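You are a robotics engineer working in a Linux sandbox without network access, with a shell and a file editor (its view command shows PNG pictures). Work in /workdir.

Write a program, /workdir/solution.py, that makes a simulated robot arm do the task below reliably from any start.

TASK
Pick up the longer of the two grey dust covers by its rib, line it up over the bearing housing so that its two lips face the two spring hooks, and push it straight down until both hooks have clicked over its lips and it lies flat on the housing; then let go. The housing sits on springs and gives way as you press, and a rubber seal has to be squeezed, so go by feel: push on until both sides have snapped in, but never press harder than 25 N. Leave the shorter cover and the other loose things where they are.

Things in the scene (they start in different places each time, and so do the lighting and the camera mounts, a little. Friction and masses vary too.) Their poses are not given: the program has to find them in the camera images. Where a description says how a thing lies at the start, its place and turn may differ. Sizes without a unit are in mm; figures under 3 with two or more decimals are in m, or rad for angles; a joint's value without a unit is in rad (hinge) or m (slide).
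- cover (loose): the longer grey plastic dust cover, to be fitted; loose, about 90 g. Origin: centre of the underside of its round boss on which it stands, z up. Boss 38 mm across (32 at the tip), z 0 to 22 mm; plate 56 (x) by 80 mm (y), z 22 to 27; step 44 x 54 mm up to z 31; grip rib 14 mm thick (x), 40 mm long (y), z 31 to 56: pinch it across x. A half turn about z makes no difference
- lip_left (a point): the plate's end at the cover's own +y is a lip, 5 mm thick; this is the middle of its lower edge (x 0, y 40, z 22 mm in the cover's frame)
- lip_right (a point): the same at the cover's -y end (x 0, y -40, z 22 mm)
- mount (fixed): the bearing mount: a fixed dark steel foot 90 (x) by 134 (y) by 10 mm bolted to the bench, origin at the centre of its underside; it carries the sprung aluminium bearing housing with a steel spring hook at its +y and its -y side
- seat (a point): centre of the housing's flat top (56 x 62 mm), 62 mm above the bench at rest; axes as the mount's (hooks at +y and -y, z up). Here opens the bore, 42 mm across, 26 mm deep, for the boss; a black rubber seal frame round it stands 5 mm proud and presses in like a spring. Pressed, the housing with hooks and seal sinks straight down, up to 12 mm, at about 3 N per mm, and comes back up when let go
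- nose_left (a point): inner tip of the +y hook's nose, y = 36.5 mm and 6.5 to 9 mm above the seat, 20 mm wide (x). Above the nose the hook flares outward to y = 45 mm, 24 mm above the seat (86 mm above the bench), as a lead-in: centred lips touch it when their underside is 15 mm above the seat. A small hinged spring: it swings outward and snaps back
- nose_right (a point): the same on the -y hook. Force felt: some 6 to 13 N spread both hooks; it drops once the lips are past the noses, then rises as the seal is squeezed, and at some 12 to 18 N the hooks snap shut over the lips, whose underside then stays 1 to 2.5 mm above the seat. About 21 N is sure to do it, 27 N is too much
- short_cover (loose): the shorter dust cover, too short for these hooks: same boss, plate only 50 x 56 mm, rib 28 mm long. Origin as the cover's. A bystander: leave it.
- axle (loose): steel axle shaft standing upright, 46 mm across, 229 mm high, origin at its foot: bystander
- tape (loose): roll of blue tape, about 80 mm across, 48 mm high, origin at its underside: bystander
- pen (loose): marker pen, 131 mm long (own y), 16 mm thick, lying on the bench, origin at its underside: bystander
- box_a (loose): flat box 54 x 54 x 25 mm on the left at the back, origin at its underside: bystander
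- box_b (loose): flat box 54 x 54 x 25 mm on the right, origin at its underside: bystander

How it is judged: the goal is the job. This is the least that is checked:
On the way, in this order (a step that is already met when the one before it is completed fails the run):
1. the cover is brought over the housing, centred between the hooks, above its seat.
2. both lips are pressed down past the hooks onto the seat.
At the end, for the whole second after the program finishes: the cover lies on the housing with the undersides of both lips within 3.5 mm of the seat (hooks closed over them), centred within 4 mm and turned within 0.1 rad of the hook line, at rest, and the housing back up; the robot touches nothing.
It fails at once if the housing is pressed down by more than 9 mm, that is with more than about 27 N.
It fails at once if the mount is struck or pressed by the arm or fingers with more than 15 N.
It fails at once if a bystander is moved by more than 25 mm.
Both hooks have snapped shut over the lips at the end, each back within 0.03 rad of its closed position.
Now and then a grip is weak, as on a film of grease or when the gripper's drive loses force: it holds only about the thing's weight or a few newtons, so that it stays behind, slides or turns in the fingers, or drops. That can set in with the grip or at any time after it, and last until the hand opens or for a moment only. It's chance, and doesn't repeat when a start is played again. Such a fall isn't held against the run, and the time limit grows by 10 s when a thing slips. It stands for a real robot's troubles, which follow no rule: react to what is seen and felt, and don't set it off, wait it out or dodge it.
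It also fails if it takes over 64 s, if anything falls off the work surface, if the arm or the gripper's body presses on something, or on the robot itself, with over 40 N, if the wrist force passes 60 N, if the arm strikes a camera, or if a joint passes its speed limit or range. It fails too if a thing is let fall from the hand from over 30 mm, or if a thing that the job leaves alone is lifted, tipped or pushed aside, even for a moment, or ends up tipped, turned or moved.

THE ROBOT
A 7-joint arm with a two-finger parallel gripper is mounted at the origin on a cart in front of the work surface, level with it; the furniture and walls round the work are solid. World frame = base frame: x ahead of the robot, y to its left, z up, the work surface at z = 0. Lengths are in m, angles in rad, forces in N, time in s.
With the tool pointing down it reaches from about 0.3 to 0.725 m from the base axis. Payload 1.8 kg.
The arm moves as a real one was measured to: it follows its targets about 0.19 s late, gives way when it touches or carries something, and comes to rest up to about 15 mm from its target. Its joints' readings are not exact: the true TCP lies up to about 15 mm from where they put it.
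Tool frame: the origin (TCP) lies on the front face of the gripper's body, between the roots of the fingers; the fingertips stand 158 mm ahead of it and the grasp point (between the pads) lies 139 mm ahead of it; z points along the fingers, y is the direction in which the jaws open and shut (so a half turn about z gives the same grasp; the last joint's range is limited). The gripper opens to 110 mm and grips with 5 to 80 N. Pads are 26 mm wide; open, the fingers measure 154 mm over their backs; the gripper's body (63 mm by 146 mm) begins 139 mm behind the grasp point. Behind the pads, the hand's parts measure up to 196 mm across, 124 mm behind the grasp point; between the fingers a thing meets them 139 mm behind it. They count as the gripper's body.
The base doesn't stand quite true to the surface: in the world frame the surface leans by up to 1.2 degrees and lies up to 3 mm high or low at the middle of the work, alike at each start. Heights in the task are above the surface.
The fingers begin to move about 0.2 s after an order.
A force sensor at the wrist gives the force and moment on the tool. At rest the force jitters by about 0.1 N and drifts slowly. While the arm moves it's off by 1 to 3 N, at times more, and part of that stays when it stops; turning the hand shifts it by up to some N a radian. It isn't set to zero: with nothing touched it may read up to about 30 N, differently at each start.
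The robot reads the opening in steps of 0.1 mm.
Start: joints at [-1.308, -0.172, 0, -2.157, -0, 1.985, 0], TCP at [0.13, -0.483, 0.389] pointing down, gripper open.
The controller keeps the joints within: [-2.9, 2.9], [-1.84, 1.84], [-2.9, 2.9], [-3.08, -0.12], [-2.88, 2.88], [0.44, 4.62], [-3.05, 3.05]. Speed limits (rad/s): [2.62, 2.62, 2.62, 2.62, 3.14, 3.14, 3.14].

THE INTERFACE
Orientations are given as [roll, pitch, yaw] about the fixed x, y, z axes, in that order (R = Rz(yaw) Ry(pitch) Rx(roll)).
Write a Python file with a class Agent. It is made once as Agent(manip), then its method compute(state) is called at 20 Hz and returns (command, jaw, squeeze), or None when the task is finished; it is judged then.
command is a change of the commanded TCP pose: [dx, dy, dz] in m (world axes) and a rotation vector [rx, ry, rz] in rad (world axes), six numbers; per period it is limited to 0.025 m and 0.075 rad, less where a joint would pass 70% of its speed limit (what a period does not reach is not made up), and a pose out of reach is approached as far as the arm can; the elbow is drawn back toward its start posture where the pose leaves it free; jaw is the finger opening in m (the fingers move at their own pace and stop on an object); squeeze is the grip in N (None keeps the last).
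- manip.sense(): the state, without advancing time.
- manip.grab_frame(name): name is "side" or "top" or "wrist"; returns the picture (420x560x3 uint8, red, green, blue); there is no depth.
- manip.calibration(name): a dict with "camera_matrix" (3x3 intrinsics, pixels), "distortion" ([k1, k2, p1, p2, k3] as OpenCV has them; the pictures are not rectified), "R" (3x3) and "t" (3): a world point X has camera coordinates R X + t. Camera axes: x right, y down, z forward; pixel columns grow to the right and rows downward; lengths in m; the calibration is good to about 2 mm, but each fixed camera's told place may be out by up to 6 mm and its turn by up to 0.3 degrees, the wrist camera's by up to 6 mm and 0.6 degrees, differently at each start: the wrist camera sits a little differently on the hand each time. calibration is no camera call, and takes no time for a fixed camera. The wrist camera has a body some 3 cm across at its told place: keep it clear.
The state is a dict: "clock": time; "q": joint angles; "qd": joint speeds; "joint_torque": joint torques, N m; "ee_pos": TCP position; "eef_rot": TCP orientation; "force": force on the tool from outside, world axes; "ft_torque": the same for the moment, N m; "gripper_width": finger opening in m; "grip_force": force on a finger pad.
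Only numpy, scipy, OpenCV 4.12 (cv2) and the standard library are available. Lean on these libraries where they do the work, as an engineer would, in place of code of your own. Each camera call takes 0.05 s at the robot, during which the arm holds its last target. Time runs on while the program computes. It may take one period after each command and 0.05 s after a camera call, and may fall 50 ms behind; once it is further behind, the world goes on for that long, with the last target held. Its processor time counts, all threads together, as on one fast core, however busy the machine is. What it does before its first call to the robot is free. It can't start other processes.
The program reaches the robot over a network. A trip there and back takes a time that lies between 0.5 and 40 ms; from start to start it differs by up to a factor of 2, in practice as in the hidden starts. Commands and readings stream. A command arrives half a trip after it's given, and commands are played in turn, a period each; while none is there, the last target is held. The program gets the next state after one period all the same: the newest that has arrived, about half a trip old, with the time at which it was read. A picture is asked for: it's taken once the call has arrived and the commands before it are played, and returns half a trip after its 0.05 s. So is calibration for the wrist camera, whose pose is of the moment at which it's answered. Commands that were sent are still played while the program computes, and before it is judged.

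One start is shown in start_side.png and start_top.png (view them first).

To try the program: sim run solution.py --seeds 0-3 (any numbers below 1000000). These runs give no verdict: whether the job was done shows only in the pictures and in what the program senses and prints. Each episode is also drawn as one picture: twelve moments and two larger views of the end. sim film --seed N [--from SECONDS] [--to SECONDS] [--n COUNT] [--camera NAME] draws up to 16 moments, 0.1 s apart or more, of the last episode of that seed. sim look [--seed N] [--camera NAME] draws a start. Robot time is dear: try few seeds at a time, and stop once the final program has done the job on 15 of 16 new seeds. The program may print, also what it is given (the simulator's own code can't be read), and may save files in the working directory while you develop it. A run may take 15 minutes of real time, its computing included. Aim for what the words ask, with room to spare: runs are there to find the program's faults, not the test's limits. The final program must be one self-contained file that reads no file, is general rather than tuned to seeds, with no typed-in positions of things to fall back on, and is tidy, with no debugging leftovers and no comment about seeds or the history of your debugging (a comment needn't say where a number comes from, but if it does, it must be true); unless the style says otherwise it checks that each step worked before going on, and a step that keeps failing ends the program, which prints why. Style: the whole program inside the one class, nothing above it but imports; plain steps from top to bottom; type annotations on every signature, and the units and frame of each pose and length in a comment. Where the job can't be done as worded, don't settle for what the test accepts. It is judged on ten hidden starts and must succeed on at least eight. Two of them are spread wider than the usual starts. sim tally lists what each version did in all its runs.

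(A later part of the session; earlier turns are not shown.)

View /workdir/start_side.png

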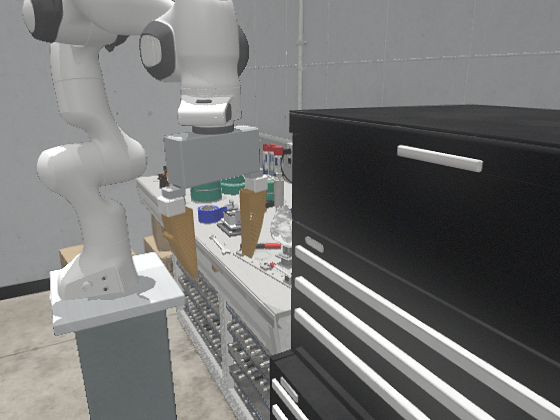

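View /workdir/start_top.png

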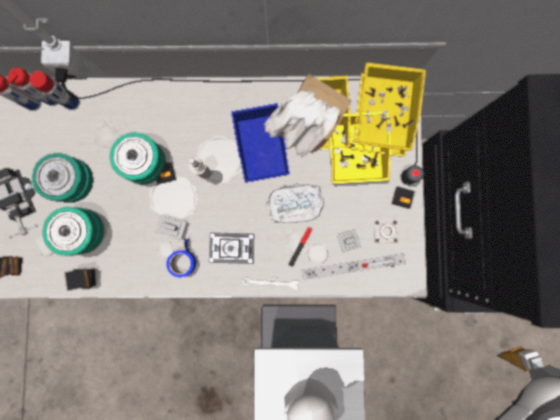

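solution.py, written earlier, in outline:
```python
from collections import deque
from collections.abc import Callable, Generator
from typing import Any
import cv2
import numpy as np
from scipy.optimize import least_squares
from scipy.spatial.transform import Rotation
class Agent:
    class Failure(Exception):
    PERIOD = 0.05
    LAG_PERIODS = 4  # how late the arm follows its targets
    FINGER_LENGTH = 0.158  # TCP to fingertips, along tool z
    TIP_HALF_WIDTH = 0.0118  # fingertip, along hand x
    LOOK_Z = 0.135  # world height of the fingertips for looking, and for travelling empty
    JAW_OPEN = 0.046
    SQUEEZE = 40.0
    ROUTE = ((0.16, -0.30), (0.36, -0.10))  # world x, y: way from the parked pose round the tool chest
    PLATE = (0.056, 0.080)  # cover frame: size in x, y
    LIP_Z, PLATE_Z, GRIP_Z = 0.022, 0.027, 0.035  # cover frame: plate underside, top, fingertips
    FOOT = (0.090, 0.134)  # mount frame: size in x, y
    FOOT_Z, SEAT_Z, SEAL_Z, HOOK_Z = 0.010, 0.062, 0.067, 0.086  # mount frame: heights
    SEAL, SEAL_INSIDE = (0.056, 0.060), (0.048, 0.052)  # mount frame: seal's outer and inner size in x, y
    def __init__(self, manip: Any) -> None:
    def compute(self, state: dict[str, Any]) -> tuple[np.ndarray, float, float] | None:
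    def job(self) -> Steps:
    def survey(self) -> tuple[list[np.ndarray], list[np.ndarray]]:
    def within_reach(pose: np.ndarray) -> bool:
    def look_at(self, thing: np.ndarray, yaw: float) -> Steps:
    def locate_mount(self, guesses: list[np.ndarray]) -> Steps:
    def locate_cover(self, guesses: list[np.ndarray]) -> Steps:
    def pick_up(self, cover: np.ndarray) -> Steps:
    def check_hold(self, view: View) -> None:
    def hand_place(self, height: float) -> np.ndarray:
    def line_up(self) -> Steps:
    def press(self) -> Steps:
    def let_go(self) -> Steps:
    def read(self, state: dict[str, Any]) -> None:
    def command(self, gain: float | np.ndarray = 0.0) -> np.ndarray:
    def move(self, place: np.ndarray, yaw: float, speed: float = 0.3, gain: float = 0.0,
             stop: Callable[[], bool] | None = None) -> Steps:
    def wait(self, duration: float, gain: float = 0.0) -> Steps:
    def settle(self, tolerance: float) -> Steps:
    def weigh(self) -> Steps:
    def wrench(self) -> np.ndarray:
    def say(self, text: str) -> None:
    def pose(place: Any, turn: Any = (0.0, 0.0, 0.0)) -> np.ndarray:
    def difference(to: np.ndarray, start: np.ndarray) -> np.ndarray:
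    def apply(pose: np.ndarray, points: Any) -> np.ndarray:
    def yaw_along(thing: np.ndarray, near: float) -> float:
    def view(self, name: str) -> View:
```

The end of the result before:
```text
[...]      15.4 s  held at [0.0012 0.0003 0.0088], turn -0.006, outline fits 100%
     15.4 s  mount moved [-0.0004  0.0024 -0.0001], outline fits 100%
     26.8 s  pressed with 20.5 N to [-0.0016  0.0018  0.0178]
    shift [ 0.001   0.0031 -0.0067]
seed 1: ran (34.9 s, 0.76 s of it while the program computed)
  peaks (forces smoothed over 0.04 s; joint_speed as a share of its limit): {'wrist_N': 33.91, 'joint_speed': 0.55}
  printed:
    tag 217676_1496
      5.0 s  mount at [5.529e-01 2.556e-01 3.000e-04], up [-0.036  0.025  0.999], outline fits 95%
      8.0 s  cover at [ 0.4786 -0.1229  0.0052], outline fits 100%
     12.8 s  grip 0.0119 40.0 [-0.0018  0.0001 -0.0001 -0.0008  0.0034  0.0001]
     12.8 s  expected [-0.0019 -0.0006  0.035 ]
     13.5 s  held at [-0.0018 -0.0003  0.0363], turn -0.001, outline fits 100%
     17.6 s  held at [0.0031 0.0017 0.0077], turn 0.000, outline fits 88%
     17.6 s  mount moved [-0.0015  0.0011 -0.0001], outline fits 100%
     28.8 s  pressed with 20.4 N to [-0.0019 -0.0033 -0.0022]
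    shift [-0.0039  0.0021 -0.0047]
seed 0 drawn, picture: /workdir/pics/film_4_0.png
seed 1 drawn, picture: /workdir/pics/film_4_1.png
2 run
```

```bash
cd /workdir; cat > pl.py <<'E'
import pickle,sys,cv2,numpy as np
from solution import Agent
np.set_printoptions(precision=1,suppress=True,linewidth=220)
def load(n): return pickle.load(open(f'd/s{n}.pkl','rb'))
if __name__=='__main__':
  log,shots,e=load(sys.argv[1]); t0,t1,k=map(float,sys.argv[2:5])
  M=e['mount']; z=e['zero']
  for r in log[::int(k)]:
    st=r['st']
    if t0<=st['clock']<=t1:
        w=np.r_[st['force'],st['ft_torque']]-z; R=M[:3,:3]
        p=(np.linalg.inv(M)@r['hand'])[:3,3]-[0,0,.062+.035]
        Mc=w[3:]-np.cross(r['hand'][:3,2]*.167,w[:3])
        print(f"{st['clock']:.2f} {r['ph'][4:]:18s} p",p*1e3,'F',w[:3]@R,'M',(Mc@R*100).round(0),'err',r['err']*1e3,'trim',(r['trim']*1e3).round(0),round(st['gripper_width']*1e3,1),round(st['grip_force']))
E
cat > sh.py <<'E'
from pl import *
rows=[]
for n in sys.argv[1:]:
    sh=load(n)[1][2:]
    im=[cv2.resize(cv2.convertScaleAbs(np.ascontiguousarray(s[1][90:330,170:390,::-1]),alpha=1.4),None,fx=1.7,fy=1.7,interpolation=cv2.INTER_CUBIC) for s in sh]
    for i,s in zip(im,sh): cv2.putText(i,f"{n} {s[3]['clock']:.1f}",(5,20),0,.6,(0,255,255))
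    while len(im)%5: im.append(im[0]*0)
    rows+=[np.hstack(im[i:i+5]) for i in range(0,len(im),5)]
cv2.imwrite('m.png',np.vstack(rows))
E
python3 sh.py 0 1; python3 pl.py 1 7 33 4
```

View /workdir/m.png

```text
7.05 locate_cover/look_at/move p [ -98.6 -306.2   30.1] F [ 11.1  11.5 -11.4] M [-15. -70.  -8.] err [ -3.3  -4.    3.3  -2.4 -21.7  69.2] trim [0. 0. 0. 0. 0. 0.] 46.0 0
7.25 locate_cover/look_at/move p [-108.3 -338.1   29.9] F [  9.7  11.7 -11.2] M [-21. -90.  -7.] err [ -2.   -5.2   3.1 -12.3 -19.   62.4] trim [0. 0. 0. 0. 0. 0.] 46.0 0
7.45 locate_cover/look_at/wait p [-114.5 -359.4   29.6] F [ 9.8 12.5 -9.8] M [-38. -88.  -8.] err [ -1.1  -4.3   3.  -14.6 -17.5  49.7] trim [0. 0. 0. 0. 0. 0.] 46.0 0
7.65 locate_cover/look_at/wait p [-116.4 -366.    29.4] F [  9.7  12.5 -10.7] M [-34. -90.  -7.] err [ -0.5  -2.6   3.1 -14.9 -17.3  30.5] trim [0. 0. 0. 0. 0. 0.] 46.0 0
7.85 locate_cover/look_at/wait p [-116.4 -366.    29.3] F [  9.7  13.4 -10.5] M [-45. -91.  -6.] err [ -0.5  -2.6   3.2 -14.6 -17.4  21.3] trim [0. 0. 0. 0. 0. 0.] 46.0 0
8.18 pick_up/move       p [-116.2 -365.9   29.3] F [  9.9  13.2 -10.1] M [-42. -88.  -6.] err [ -0.7  -2.7   3.2 -13.9 -16.8  18.3] trim [0. 0. 0. 0. 0. 0.] 46.0 0
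8.38 pick_up/move       p [-111.7 -367.5   23.8] F [ 9.  13.3 -8.4] M [-41. -97. -10.] err [ 4.  -3.6 -7.6 -9.9 -3.9 17.6] trim [0. 0. 0. 0. 0. 0.] 46.0 0
8.57 pick_up/move       p [-102.  -371.6   -1.3] F [ 10.1  13.6 -11.2] M [-48. -84. -14.] err [ 10.6  -3.6 -12.7  -2.9   2.6  15.8] trim [0. 0. 0. 0. 0. 0.] 46.0 0
8.78 pick_up/settle/wait p [ -96.1 -374.7  -29. ] F [  9.8  13.3 -11.9] M [-42. -90. -11.] err [13.  -2.5 -1.4  1.3 -9.3 12.9] trim [ 5. -1. -3.  0. -2.  6.] 46.0 0
8.97 pick_up/settle     p [ -89.4 -377.3  -36.4] F [  9.2  13.3 -11.5] M [ -42. -101.  -11.] err [  5.9   0.2   5.7   4.1 -12.1   6.8] trim [10. -2.  0.  2. -9. 11.] 46.0 0
9.18 pick_up/settle     p [ -82.  -379.8  -33. ] F [  9.9  13.4 -10.5] M [-47. -90. -14.] err [-1.4  2.4  1.9  7.3 -2.6  0.2] trim [ 11.  -1.   2.   6. -13.  13.] 46.0 0
9.38 pick_up/move       p [ -78.8 -380.2  -30.8] F [  9.3  13.1 -10.5] M [ -41. -101.  -14.] err [-4.5  2.6 -0.3  5.9  3.2 -2.6] trim [ 10.   0.   2.   8. -12.  12.] 46.0 0
9.57 pick_up/move       p [ -78.7 -379.4  -31. ] F [  9.6  13.7 -10.2] M [-48. -95. -14.] err [-4.5  1.8 -2.5  3.3  3.5 -2.7] trim [  8.   1.   2.  10. -11.  11.] 46.0 0
9.78 pick_up/move       p [ -79.7 -378.7  -33.8] F [ 8.9 13.2 -9.9] M [ -41. -103.  -13.] err [-3.4  1.  -5.2  0.9 -0.4 -1.9] trim [  6.   2.  -0.  11. -10.  10.] 46.0 0
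9.97 pick_up/move       p [ -80.4 -378.3  -41.8] F [  9.2  13.4 -10.9] M [-45. -99. -13.] err [-2.7  0.6 -4.7 -0.3 -2.  -1.2] trim [  5.   2.  -2.  11. -11.   9.] 46.0 0
10.18 pick_up/move       p [ -82.  -377.8  -52.5] F [  9.8  13.7 -10.3] M [-47. -89. -12.] err [-1.2  0.2 -1.7 -0.9 -3.2 -0.8] trim [  4.   2.  -3.  10. -12.   9.] 46.0 0
10.38 pick_up/move       p [ -83.  -377.5  -61.2] F [  9.8  13.2 -10.7] M [-41. -90. -12.] err [-0.3  0.   0.7 -1.  -3.3 -0.5] trim [  4.   2.  -3.  10. -13.   9.] 46.0 0
10.57 pick_up/settle/wait p [ -83.1 -377.4  -65.6] F [  9.4  14.  -10.8] M [-33. -92. -12.] err [-0.2  0.   1.8 -0.8 -2.5 -0.2] trim [  4.   2.  -3.  10. -15.   9.] 46.0 0
10.78 pick_up/settle     p [ -82.7 -377.4  -65.9] F [  9.5  13.4 -10.7] M [-44. -94. -13.] err [-0.7  0.   1.9 -0.7 -1.1 -0.2] trim [  4.   2.  -2.   9. -16.   8.] 46.0 0
10.97 pick_up/settle     p [ -82.6 -377.6  -65.8] F [  9.8  13.4 -10.5] M [-44. -89. -12.] err [-0.8  0.1  1.9 -0.7 -0.6  0.1] trim [  3.   2.  -1.   9. -16.   8.] 46.0 0
11.18 pick_up/settle     p [ -82.6 -377.6  -65.8] F [  9.8  13.3 -10.7] M [-43. -89. -13.] err [-0.8  0.1  1.9 -0.9 -0.6  0.1] trim [  3.   2.   1.   8. -16.   9.] 46.0 0
11.38 pick_up/settle     p [ -82.5 -377.5  -65.8] F [ 10.   13.3 -10.7] M [-43. -87. -13.] err [-0.8  0.   1.9 -1.  -0.6 -0. ] trim [  2.   2.   2.   8. -17.   9.] 46.0 0
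11.57 pick_up/settle     p [ -82.5 -377.4  -65.8] F [  9.9  13.2 -10.7] M [-42. -88. -11.] err [-0.8 -0.   1.9 -1.1 -0.5 -0.1] trim [  2.   2.   3.   7. -17.   9.] 46.0 0
11.78 pick_up/settle     p [ -82.5 -377.4  -65.8] F [  9.9  13.3 -10.8] M [-43. -88. -14.] err [-0.8 -0.1  1.9 -1.2 -0.5 -0.1] trim [  1.   2.   4.   6. -17.   8.] 46.0 0
11.97 pick_up/settle     p [ -82.2 -377.5  -65.4] F [  9.7  12.8 -10.6] M [-35. -91. -13.] err [-1.1  0.   1.4 -1.1  0.4 -0. ] trim [  1.   2.   5.   6. -17.   8.] 46.0 0
12.18 pick_up/wait       p [ -81.5 -377.6  -64.3] F [  9.5  13.3 -10.6] M [-43. -95. -14.] err [-1.8  0.1  0.3 -0.7  2.7  0. ] trim [  1.   2.   5.   6. -17.   8.] 46.0 0
12.38 pick_up/wait       p [ -81.2 -377.6  -63.8] F [  9.   13.3 -11.7] M [-35. -95. -14.] err [-2.1  0.1 -0.2 -0.6  3.7 -0. ] trim [  1.   2.   5.   6. -17.   8.] 11.9 40
12.57 pick_up/wait       p [ -81.4 -377.6  -63.9] F [  9.4  13.3 -10.3] M [ -41. -101.  -14.] err [-1.8  0.1 -0.1 -0.8  3.4  0. ] trim [  1.   2.   5.   6. -17.   8.] 11.9 40
12.78 pick_up/wait       p [ -81.4 -377.6  -63.9] F [  9.4  13.4 -10.5] M [ -43. -100.  -14.] err [-1.8  0.1 -0.1 -0.8  3.4  0.1] trim [  1.   2.   5.   6. -17.   8.] 11.9 40
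12.97 pick_up/move       p [ -81.4 -377.6  -63.9] F [  9.3  13.3 -11.5] M [-43. -98. -14.] err [-1.9  0.1 -0.1 -0.9  3.5  0.1] trim [  1.   2.   5.   6. -17.   8.] 11.9 40
13.18 pick_up/wait       p [ -79.3 -378.1  -59.6] F [  9.4  13.9 -11.8] M [-54. -97. -17.] err [-3.8  0.5  7.6  0.6 10.6  0.1] trim [  1.   2.   5.   6. -17.   8.] 11.9 40
13.38 pick_up/wait       p [ -77.9 -378.6  -48.9] F [  9.5  13.8 -11.1] M [-50. -92. -16.] err [-4.8  0.6  4.8  1.9 17.9  0.3] trim [  1.   2.   5.   6. -17.   8.] 11.9 40
13.63 line_up/move       p [ -77.6 -378.6  -45.2] F [  9.4  13.3 -11.7] M [-43. -93. -18.] err [-5.   0.6  1.1  2.3 20.1  0.3] trim [  1.   2.   5.   6. -17.   8.] 11.9 40
13.83 line_up/move       p [ -79.8 -378.1  -42. ] F [  9.7  13.3 -13.6] M [-42. -86. -17.] err [-2.7  0.   8.8  1.  14.7  0.5] trim [  1.   2.   5.   6. -17.   8.] 11.9 40
14.03 line_up/move       p [ -79.6 -378.7  -16.6] F [  9.3  12.9 -12.4] M [-35. -93. -15.] err [-2.  -0.1 17.3 -0.  10.7  1.2] trim [  1.   2.   5.   6. -17.   8.] 11.9 40
14.23 line_up/move       p [ -76.  -380.3   21.1] F [ 9.  12.9 -9. ] M [ -37. -102.  -16.] err [-4.3  0.4  9.9  2.  19.7  1.9] trim [  1.   2.   5.   6. -17.   8.] 11.9 40
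14.43 line_up/move       p [ -76.  -379.5   37.5] F [  8.9  13.4 -11.1] M [-48. -96. -19.] err [-3.2  1.4 -1.3  4.3 26.2 -9.1] trim [  1.   2.   5.   6. -17.   8.] 11.9 40
14.63 line_up/move       p [ -74.7 -369.4   37.7] F [  9.4  12.9 -11.6] M [-47. -92. -18.] err [ -1.3   6.8  -1.3   5.3  22.  -34.5] trim [  1.   2.   5.   6. -17.   8.] 11.9 40
14.83 line_up/move       p [ -69.2 -344.6   38. ] F [  9.9  12.1 -11.7] M [-30. -85. -18.] err [ -1.   10.1  -1.1   7.   21.6 -51.3] trim [  1.   2.   5.   6. -17.   8.] 11.9 40
15.03 line_up/move       p [ -63.1 -306.9   38.5] F [ 10.6  10.2 -11.7] M [  8. -80. -17.] err [  1.   10.4  -0.8   8.5  22.1 -65.4] trim [  1.   2.   5.   6. -17.   8.] 11.9 40
15.23 line_up/move       p [ -56.7 -262.6   39.4] F [  9.5  10.9 -12.5] M [ -0. -93. -19.] err [  4.2  10.6  -0.9  10.9  25.  -75.8] trim [  1.   2.   5.   6. -17.   8.] 11.9 40
15.43 line_up/move       p [ -47.5 -214.    41.2] F [  9.4   8.7 -10.4] M [  40. -100.  -17.] err [  5.3  10.3  -1.7   7.7  29.3 -80.5] trim [  1.   2.   5.   6. -17.   8.] 11.9 40
15.63 line_up/move       p [ -38.5 -162.5   42.7] F [  9.3   7.9 -12.1] M [  53. -107.  -14.] err [  6.9   7.8  -2.2  -4.   29.4 -79.4] trim [  1.   2.   5.   6. -17.   8.] 11.9 40
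15.83 line_up/move       p [ -30.1 -113.9   44.1] F [  9.6   6.8 -12.4] M [  75. -104.  -10.] err [  8.6   6.   -2.6 -12.3  27.  -76.6] trim [  1.   2.   5.   6. -17.   8.] 11.9 40
16.03 line_up/move       p [-21.9 -72.   44.9] F [  8.2   6.3 -11.9] M [  82. -132.   -8.] err [  9.3   5.7  -2.6 -14.1  24.7 -71.6] trim [  1.   2.   5.   6. -17.   8.] 11.9 40
16.23 line_up/move       p [-14.8 -36.9  45.1] F [  7.9   7.2 -12.2] M [  70. -139.   -6.] err [  9.4   3.9  -2.1 -16.3  21.6 -63.6] trim [  1.   2.   5.   6. -17.   8.] 11.9 40
16.43 line_up/move       p [ -9.6 -11.2  44.7] F [  7.7   6.6 -11.8] M [  83. -143.   -5.] err [  9.    0.4  -1.3 -19.2  18.  -52.2] trim [  1.   2.   5.   6. -17.   8.] 11.9 40
16.63 line_up/move       p [-5.9 -0.3 43.7] F [  7.3   6.2 -12. ] M [  85. -149.   -4.] err [  7.   -2.5  -0.1 -20.5  14.5 -33.8] trim [  3.   2.   5.  -0. -13.  -4.] 11.9 40
16.83 line_up/move       p [-2.6 -1.5 40.5] F [  7.5   5.9 -12.1] M [  84. -151.   -4.] err [  3.9  -1.4  -1.9 -16.1  10.5 -11.3] trim [  5.   1.   5.  -6.  -9. -10.] 11.9 40
17.03 line_up/move       p [-2.5 -4.6 31.2] F [  7.8   5.3 -11.6] M [  93. -145.   -4.] err [ 3.7  1.6 -3.3 -7.2 -0.  -1.4] trim [  6.   1.   4.  -9.  -8. -11.] 11.9 40
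17.23 line_up/wait       p [-4.9 -6.1 20. ] F [  7.4   5.3 -12.5] M [  93. -148.   -3.] err [  6.    3.3  -1.7   2.7 -14.4   2.1] trim [  7.   2.   3.  -9. -11. -11.] 11.9 40
17.43 line_up/wait       p [-4.1 -5.3 13.9] F [  7.2   5.4 -12.2] M [  94. -153.   -4.] err [  5.1   2.5   1.5   5.2 -16.4   2.4] trim [ 10.   3.   3.  -7. -17. -10.] 11.9 40
17.69 line_up/move       p [-0.5 -3.9 14.3] F [  7.4   5.9 -12.1] M [  86. -151.   -5.] err [ 1.6  1.1  1.   4.7 -7.8  1.5] trim [ 11.   4.   4.  -5. -22.  -9.] 11.9 40
17.89 line_up/move       p [ 1.2 -3.6 14.5] F [  7.5   5.8 -11.4] M [  86. -149.   -5.] err [-0.1  0.8 -0.5  4.8 -2.8  1.2] trim [ 11.   4.   4.  -3. -24.  -8.] 11.9 40
18.09 line_up/move       p [ 2.8 -2.8 12.2] F [  7.6   5.2 -11.6] M [  96. -146.   -5.] err [-1.6  0.8 -2.8  4.8  1.1  0.5] trim [ 11.   5.   3.  -1. -24.  -8.] 11.9 40
18.29 line_up/move       p [ 4.1 -1.2  5.8] F [  7.6   5.5 -11.9] M [  92. -148.   -4.] err [-2.6  0.3 -3.1  4.6  2.1 -1.1] trim [ 10.   5.   2.   0. -23.  -8.] 11.9 40
18.49 line_up/move       p [ 3.4 -0.5  1.4] F [ 4.8  4.4 -5.8] M [  84. -109.   -8.] err [-1.8  0.8 -6.3  7.1 -0.2 -1.2] trim [  9.   5.  -0.   3. -23.  -9.] 11.9 40
18.69 line_up/move       p [ 3.1 -0.6 -0.5] F [ 4.6  3.3 -2.1] M [ 87. -73. -11.] err [ -1.2   2.1 -11.5   8.7   1.3  -0.3] trim [  8.   6.  -4.   6. -23.  -9.] 11.9 40
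18.89 line_up/move       p [ 2.8 -0.7 -2.7] F [3.  2.5 2.2] M [ 79. -55. -11.] err [ -0.7   3.  -14.6   9.4   3.8   0.5] trim [  8.   7. -10.  10. -21.  -9.] 11.9 40
19.09 line_up/settle/wait p [  0.2  -0.9 -12.9] F [  5.7   3.4 -10.1] M [  67. -123.   -3.] err [ 1.7  3.9 -6.5 10.7  1.1 -1.1] trim [  8.   8. -14.  14. -21.  -9.] 11.9 40
19.29 line_up/settle     p [  0.1  -0.7 -20.8] F [1.9 1.8 1.7] M [ 23. -23.  -3.] err [ 1.4  3.9  1.5 11.2 -0.6 -1.3] trim [  9.  11. -14.  21. -21. -10.] 11.9 40
19.49 line_up/settle     p [  0.1  -0.7 -20.8] F [2.4 1.4 1.8] M [ 22. -34.   4.] err [ 1.4  3.8  1.5 11.2 -0.7  0.1] trim [ 10.  13. -13.  27. -21. -10.] 11.9 40
19.69 line_up/settle     p [  0.1  -0.6 -20.6] F [2.  0.7 1.7] M [ 15. -46.  13.] err [ 1.4  3.8  1.3  9.2 -1.4  4.1] trim [ 11.  15. -12.  33. -22.  -9.] 11.9 40
19.89 line_up/settle     p [  0.1  -0.6 -20.4] F [2.1 0.5 0.9] M [  6. -46.  21.] err [ 1.4  3.8  1.1  7.4 -2.   7.7] trim [ 12.  15. -11.  38. -23.  -5.] 11.9 40
20.09 line_up/settle     p [  0.2  -0.6 -20.3] F [1.7 0.5 0.6] M [  5. -46.  17.] err [ 1.4  3.7  1.   4.6 -3.1  9.3] trim [ 12.  15. -11.  42. -24.   1.] 11.9 40
20.29 line_up/settle     p [  0.2  -0.5 -20.2] F [1.4 0.6 0.5] M [  4. -39.  13.] err [ 1.4  3.7  0.9  1.4 -4.7  7.3] trim [ 13.  15. -10.  43. -27.   5.] 11.9 40
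20.49 line_up/settle     p [  0.2  -0.5 -20.2] F [1.1 0.5 0.3] M [  4. -29.   7.] err [ 1.3  3.7  0.9  0.  -5.4  4.9] trim [ 14.  15. -10.  43. -30.   9.] 11.9 40
20.69 line_up/settle     p [  0.3  -0.5 -20.1] F [0.8 0.1 0.4] M [  7. -24.   4.] err [ 1.3  3.7  0.8  0.1 -5.3  3.3] trim [ 15.  15.  -9.  43. -33.  11.] 11.9 40
20.89 line_up/settle     p [  0.3  -0.5 -20. ] F [ 0.3 -0.   0.3] M [  8. -20.   1.] err [ 1.3  3.7  0.7  0.6 -5.   2.2] trim [ 15.  15.  -9.  44. -36.  13.] 11.9 40
21.09 line_up/settle     p [  0.3  -0.5 -20. ] F [ 0.2 -0.1  0.2] M [  6. -11.  -0.] err [ 1.2  3.7  0.6  1.2 -4.6  1.4] trim [ 15.  15.  -8.  44. -39.  14.] 11.9 40
21.29 line_up/settle     p [  0.3  -0.5 -19.9] F [ 0.1 -0.2  0.1] M [ 4. -3. -0.] err [ 1.2  3.6  0.6  1.6 -4.3  1. ] trim [ 15.  15.  -8.  45. -42.  14.] 11.9 40
21.49 line_up/settle     p [  0.4  -0.5 -19.8] F [-0.2 -0.2  0. ] M [ 3. -2. -1.] err [ 1.2  3.6  0.5  1.6 -3.8  0.6] trim [ 15.  15.  -8.  46. -44.  15.] 11.9 40
21.69 press/weigh        p [  0.3  -0.4 -19.8] F [-0.1  0.   0.2] M [-1.  1. -0.] err [ 1.2  3.6  0.5  0.8 -2.1  0.1] trim [ 15.  15.  -8.  46. -45.  15.] 11.9 40
21.89 press/weigh        p [  0.3  -0.4 -19.7] F [ 0.  -0.  -0.1] M [ 2. -0.  0.] err [ 1.2  3.6  0.4  0.2 -0.9 -0.2] trim [ 15.  15.  -8.  46. -45.  15.] 11.9 40
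22.09 press              p [  0.3  -0.4 -19.8] F [0.  0.1 0.3] M [-1.  4. -0.] err [ 1.2  3.6  0.5 -0.  -0.6 -0.3] trim [ 15.  15.  -8.  47. -46.  15.] 11.9 40
22.29 press              p [  0.3  -0.4 -20.2] F [-0.2 -0.2  1.6] M [-3. 12.  1.] err [ 1.3  3.5 -1.5 -0.4 -0.  -0.3] trim [ 15.  15.  -8.  46. -46.  15.] 11.9 40
22.49 press              p [  0.3  -0.4 -20.6] F [-0.5 -0.2  2.9] M [-4. 15.  1.] err [ 1.4  3.4 -3.5 -0.7  0.6 -0.3] trim [ 15.  15.  -8.  46. -46.  15.] 11.9 40
22.69 press              p [  0.2  -0.4 -21. ] F [-0.6 -0.2  3.7] M [-6. 20.  1.] err [ 1.5  3.4 -5.5 -1.   1.3 -0.4] trim [ 15.  15.  -8.  46. -45.  14.] 11.9 40
22.89 press              p [  0.2  -0.3 -21.5] F [-0.4  0.2  4.4] M [-12.  28.   1.] err [ 1.7  3.3 -7.4 -1.4  2.  -0.4] trim [ 15.  15.  -8.  45. -44.  14.] 11.9 40
23.09 press              p [  0.2  -0.3 -21.9] F [-0.9  0.3  5.1] M [-16.  22.   2.] err [ 1.8  3.2 -9.4 -1.7  2.7 -0.4] trim [ 15.  15.  -8.  45. -44.  14.] 11.9 40
23.29 press              p [  0.1  -0.3 -22.3] F [-0.6  0.   5.9] M [-11.  28.   3.] err [  1.9   3.2 -11.4  -2.    3.3  -0.4] trim [ 15.  15.  -8.  44. -42.  14.] 11.9 40
23.49 press              p [  0.1  -0.3 -22.7] F [-0.5 -0.1  5.9] M [-6. 26.  1.] err [  2.    3.1 -13.3  -2.5   4.   -0.3] trim [ 15.  15.  -8.  43. -41.  14.] 11.9 40
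23.69 press              p [  0.1  -0.3 -23. ] F [-0.4  0.3  6.4] M [-9. 27.  3.] err [  2.1   3.  -15.5  -2.6   4.4  -0.4] trim [ 15.  15.  -8.  42. -39.  14.] 11.9 40
23.89 press              p [  0.1  -0.3 -23.3] F [-0.2  0.1  6.7] M [-6. 28.  3.] err [  2.2   3.  -17.6  -2.8   4.8  -0.3] trim [ 15.  15.  -8.  41. -37.  13.] 11.9 40
24.09 press              p [  0.   -0.3 -23.7] F [-0.5  0.1  7.4] M [-6. 24.  4.] err [  2.3   2.9 -19.6  -2.7   4.8  -0.3] trim [ 15.  15.  -8.  40. -35.  13.] 11.9 40
24.29 press              p [ -0.   -0.2 -24.4] F [-0.6 -0.   8.7] M [-6. 26.  4.] err [  2.4   2.9 -21.3  -2.6   4.5  -0.3] trim [ 15.  15.  -8.  39. -33.  13.] 11.9 40
24.49 press              p [ -0.   -0.2 -25. ] F [-0.6  0.1  9.4] M [-9. 29.  3.] err [  2.5   2.8 -23.1  -2.5   4.2  -0.3] trim [ 15.  15.  -8.  38. -32.  13.] 11.9 40
24.69 press              p [ -0.1  -0.2 -25.6] F [-0.8  0.1 10.5] M [-10.  32.   3.] err [  2.6   2.8 -24.9  -2.3   4.   -0.3] trim [ 15.  15.  -8.  37. -30.  13.] 11.9 40
24.89 press              p [ -0.1  -0.2 -26. ] F [-1.  -0.3 11.7] M [-6. 34.  3.] err [  2.7   2.7 -26.9  -2.2   3.7  -0.2] trim [ 15.  15.  -8.  36. -29.  13.] 11.9 40
25.09 press              p [ -0.1  -0.2 -26.3] F [-0.7 -0.3 12.7] M [-4. 42.  4.] err [  2.8   2.6 -28.6  -2.2   3.6  -0.2] trim [ 15.  15.  -8.  35. -27.  13.] 11.9 40
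25.29 press              p [ -0.1  -0.2 -26.7] F [-0.9 -0.2 13.7] M [-11.  43.   4.] err [  2.8   2.6 -30.2  -2.1   3.4  -0.2] trim [ 15.  15.  -8.  34. -26.  13.] 11.9 40
25.49 press              p [ -0.2  -0.2 -27. ] F [-1.1 -0.3 14.2] M [-9. 41.  6.] err [  2.9   2.6 -31.7  -2.    3.2  -0.2] trim [ 15.  15.  -8.  33. -24.  13.] 11.9 40
25.69 press              p [ -0.2  -0.2 -27.2] F [-0.9 -0.2 14.9] M [-10.  46.   4.] err [  3.    2.5 -33.   -1.9   3.1  -0.1] trim [ 15.  15.  -8.  33. -23.  13.] 11.9 40
25.89 press              p [ -0.2  -0.2 -27.5] F [-1.1 -0.2 15.5] M [-11.  46.   5.] err [  3.    2.5 -34.2  -1.8   3.   -0.1] trim [ 15.  15.  -8.  32. -22.  13.] 11.9 40
26.09 press              p [ -0.2  -0.2 -27.7] F [-1.  -0.6 16.1] M [-4. 47.  5.] err [  3.1   2.4 -35.3  -1.8   2.9  -0.1] trim [ 15.  15.  -8.  31. -21.  13.] 11.9 40
26.29 press              p [ -0.2  -0.2 -27.9] F [-1.3 -0.6 16.6] M [-8. 50.  5.] err [  3.1   2.4 -36.3  -1.6   2.7  -0.1] trim [ 15.  15.  -8.  30. -20.  13.] 11.9 40
26.49 press              p [ -0.2  -0.2 -28.2] F [-1.6 -0.8 17.1] M [-10.  53.   5.] err [  3.1   2.4 -37.2  -1.5   2.4  -0.1] trim [ 15.  15.  -8.  30. -19.  12.] 11.9 40
26.69 press              p [ -0.2  -0.2 -28.4] F [-2.  -0.9 18. ] M [-10.  54.   4.] err [  3.    2.3 -38.   -1.4   2.2  -0.1] trim [ 15.  15.  -8.  29. -18.  12.] 11.9 40
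26.89 press              p [ -0.2  -0.2 -28.5] F [-2.1 -1.1 18.3] M [-10.  59.   5.] err [  3.    2.2 -38.7  -1.2   2.   -0.1] trim [ 15.  15.  -8.  29. -17.  12.] 11.9 40
27.09 press              p [ -0.2  -0.2 -28.7] F [-2.1 -1.1 18.5] M [-12.  61.   7.] err [  2.9   2.1 -39.4  -1.1   1.9  -0. ] trim [ 15.  15.  -8.  28. -16.  12.] 11.9 40
27.29 press              p [ -0.2  -0.2 -28.8] F [-2.1 -1.2 18.8] M [-11.  65.   6.] err [  2.7   2.  -40.   -1.    1.7  -0. ] trim [ 15.  15.  -8.  28. -15.  12.] 11.9 40
27.49 press              p [ -0.2  -0.1 -29. ] F [-2.4 -1.2 19. ] M [-12.  62.   5.] err [  2.6   1.9 -40.5  -1.    1.6  -0. ] trim [ 15.  15.  -8.  27. -15.  12.] 11.9 40
27.69 press              p [ -0.2  -0.1 -29.1] F [-2.4 -1.2 19.4] M [-13.  65.   6.] err [  2.5   1.8 -41.   -0.9   1.5  -0. ] trim [ 15.  15.  -8.  27. -14.  12.] 11.9 40
27.89 press              p [ -0.2  -0.2 -29.1] F [-2.4 -1.1 19.7] M [-13.  64.   5.] err [  2.3   1.7 -41.5  -0.8   1.3  -0. ] trim [ 15.  15.  -8.  27. -14.  12.] 11.9 40
28.09 press              p [ -0.2  -0.2 -29.2] F [-2.4 -1.2 19.9] M [-14.  65.   5.] err [  2.2   1.6 -41.9  -0.7   1.3  -0. ] trim [ 15.  15.  -8.  26. -13.  12.] 11.9 40
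28.29 press              p [ -0.2  -0.2 -29.3] F [-2.2 -1.3 20.1] M [-10.  70.   5.] err [  2.    1.5 -42.2  -0.7   1.2  -0. ] trim [ 15.  15.  -8.  26. -13.  12.] 11.9 40
28.49 press              p [ -0.3  -0.2 -29.4] F [-2.3 -1.4 20.3] M [-10.  68.   5.] err [  1.9   1.4 -42.6  -0.6   1.1  -0. ] trim [ 15.  15.  -8.  26. -12.  12.] 11.9 40
28.69 press              p [ -0.3  -0.2 -29.4] F [-2.3 -1.3 20.3] M [-10.  65.   5.] err [  1.7   1.3 -42.9  -0.6   1.    0. ] trim [ 15.  15.  -8.  26. -12.  12.] 11.9 40
28.89 press              p [ -0.3  -0.2 -29.5] F [-2.3 -1.2 20.3] M [-14.  67.   6.] err [  1.6   1.2 -43.2  -0.6   1.    0. ] trim [ 15.  15.  -8.  25. -11.  12.] 11.9 40
29.09 press              p [ -0.2  -0.1 -29.4] F [-3.1 -1.7 20.2] M [-23.  86.   6.] err [  1.3   1.2 -40.4  -0.7   1.1   0. ] trim [ 15.  15.  -8.  25. -11.  12.] 11.9 40
29.29 press              p [ -0.1  -0.1 -29.3] F [-4.  -2.1 19.9] M [-29.  96.   6.] err [  1.1   1.2 -36.5  -0.7   1.2   0. ] trim [ 15.  15.  -8.  25. -10.  12.] 11.9 40
29.49 press              p [ -0.   -0.1 -28.7] F [-3.6 -1.8 18.3] M [-27.  86.   6.] err [  0.9   1.3 -33.1  -0.1   0.3   0. ] trim [ 15.  15.  -8.  25. -10.  12.] 11.9 40
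29.69 press              p [ -0.   -0.1 -28.1] F [-3.1 -1.6 16.6] M [-23.  78.   5.] err [  0.8   1.5 -29.8   0.6  -0.7   0.1] trim [ 15.  15.  -8.  25. -10.  12.] 11.9 40
29.89 press              p [  0.   -0.1 -27.5] F [-2.9 -1.6 14.9] M [-16.  70.   5.] err [  0.6   1.6 -26.4   1.2  -1.7   0.2] trim [ 15.  15.  -8.  25. -11.  12.] 11.9 40
30.09 press              p [  0.1  -0.2 -26.9] F [-2.9 -1.4 13.3] M [-15.  53.   3.] err [  0.5   1.7 -23.    1.6  -2.4   0.2] trim [ 15.  15.  -8.  26. -12.  13.] 11.9 40
30.29 press              p [  0.1  -0.2 -26.2] F [-2.3 -1.1 11.5] M [-13.  45.   4.] err [  0.3   1.8 -19.7   1.7  -2.5   0.2] trim [ 15.  15.  -8.  27. -13.  13.] 11.9 40
30.49 press              p [  0.1  -0.2 -25.5] F [-1.6 -0.4  9.2] M [-17.  42.   4.] err [  0.2   1.9 -16.3   1.5  -2.3   0.2] trim [ 15.  15.  -8.  27. -14.  13.] 11.9 40
30.69 press              p [  0.1  -0.2 -24.6] F [-1.6 -0.4  8. ] M [-12.  29.   3.] err [  0.    2.  -13.3   1.4  -2.1   0.1] trim [ 15.  15.  -8.  28. -15.  13.] 11.9 40
30.89 press              p [  0.2  -0.2 -23.8] F [-1.1 -0.4  6.9] M [-7. 25.  4.] err [ -0.1   2.  -10.7   1.3  -1.8   0.1] trim [ 15.  15.  -8.  28. -15.  13.] 11.9 40
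31.09 press              p [  0.2  -0.2 -23.1] F [-0.8 -0.3  5.3] M [-3. 21.  3.] err [-0.2  2.1 -8.5  1.2 -1.6  0.1] trim [ 15.  15.  -8.  29. -16.  13.] 11.9 40
31.29 press              p [  0.2  -0.3 -22.7] F [-0.8 -0.5  4.6] M [ 2. 12.  2.] err [-0.3  2.2 -6.7  1.  -1.4  0.1] trim [ 15.  15.  -8.  29. -17.  13.] 11.9 40
31.49 let_go/wait        p [  0.2  -0.3 -22.3] F [-0.8 -0.5  3.6] M [4. 5. 2.] err [-0.4  2.2 -5.1  0.9 -1.3  0. ] trim [ 15.  15.  -8.  29. -17.  13.] 11.9 40
31.69 let_go/wait        p [  1.4   0.4 -22.1] F [ 6.3  2.7 -3.1] M [  73. -160.   -3.] err [-1.5  1.6 -4.5 -1.   1.5 -0. ] trim [ 15.  15.  -8.  29. -17.  13.] 20.9 5
31.89 let_go/wait        p [ 10.6   2.8 -20.9] F [ 6.7  2.9 -2.7] M [  42. -116.    3.] err [-10.6  -1.1  -6.   -8.8  18.   -1.2] trim [ 15.  15.  -8.  29. -17.  13.] 45.6 4
32.09 let_go/move        p [ 10.7   2.8 -21.1] F [ 6.6  2.7 -2.5] M [  38. -118.    5.] err [-10.8  -1.2  -5.8  -8.7  17.9  -2. ] trim [ 15.  15.  -8.  29. -17.  13.] 46.0 4
32.29 let_go/move        p [ 11.3   3.1 -20.6] F [ 5.   1.9 -3.8] M [ 37. -92.   4.] err [-11.3  -1.4  -2.2  -9.2  18.9  -2.5] trim [ 15.  15.  -8.  29. -17.  13.] 46.0 3
32.49 let_go/move        p [ 15.    7.  -14.5] F [  6.8   5.8 -11.8] M [  87. -160.   -6.] err [-14.7  -5.6  16.1 -13.2  23.2  -3.4] trim [ 15.  15.  -8.  29. -17.  13.] 46.0 0
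32.69 let_go/look_at/move p [17.1 10.5  4.3] F [  6.    5.4 -11.8] M [  91. -143.   -6.] err [-16.   -9.6  24.6 -13.6  20.8  -3.9] trim [ 15.  15.  -8.  29. -17.  13.] 46.0 0
32.89 let_go/look_at/move p [20.6 11.7 23.4] F [ 7.4  5.2 -9.4] M [  87. -149.   -6.] err [-18.6 -10.3  14.  -17.3  29.5  -3.7] trim [ 15.  15.  -8.  29. -17.  13.] 46.0 0
```

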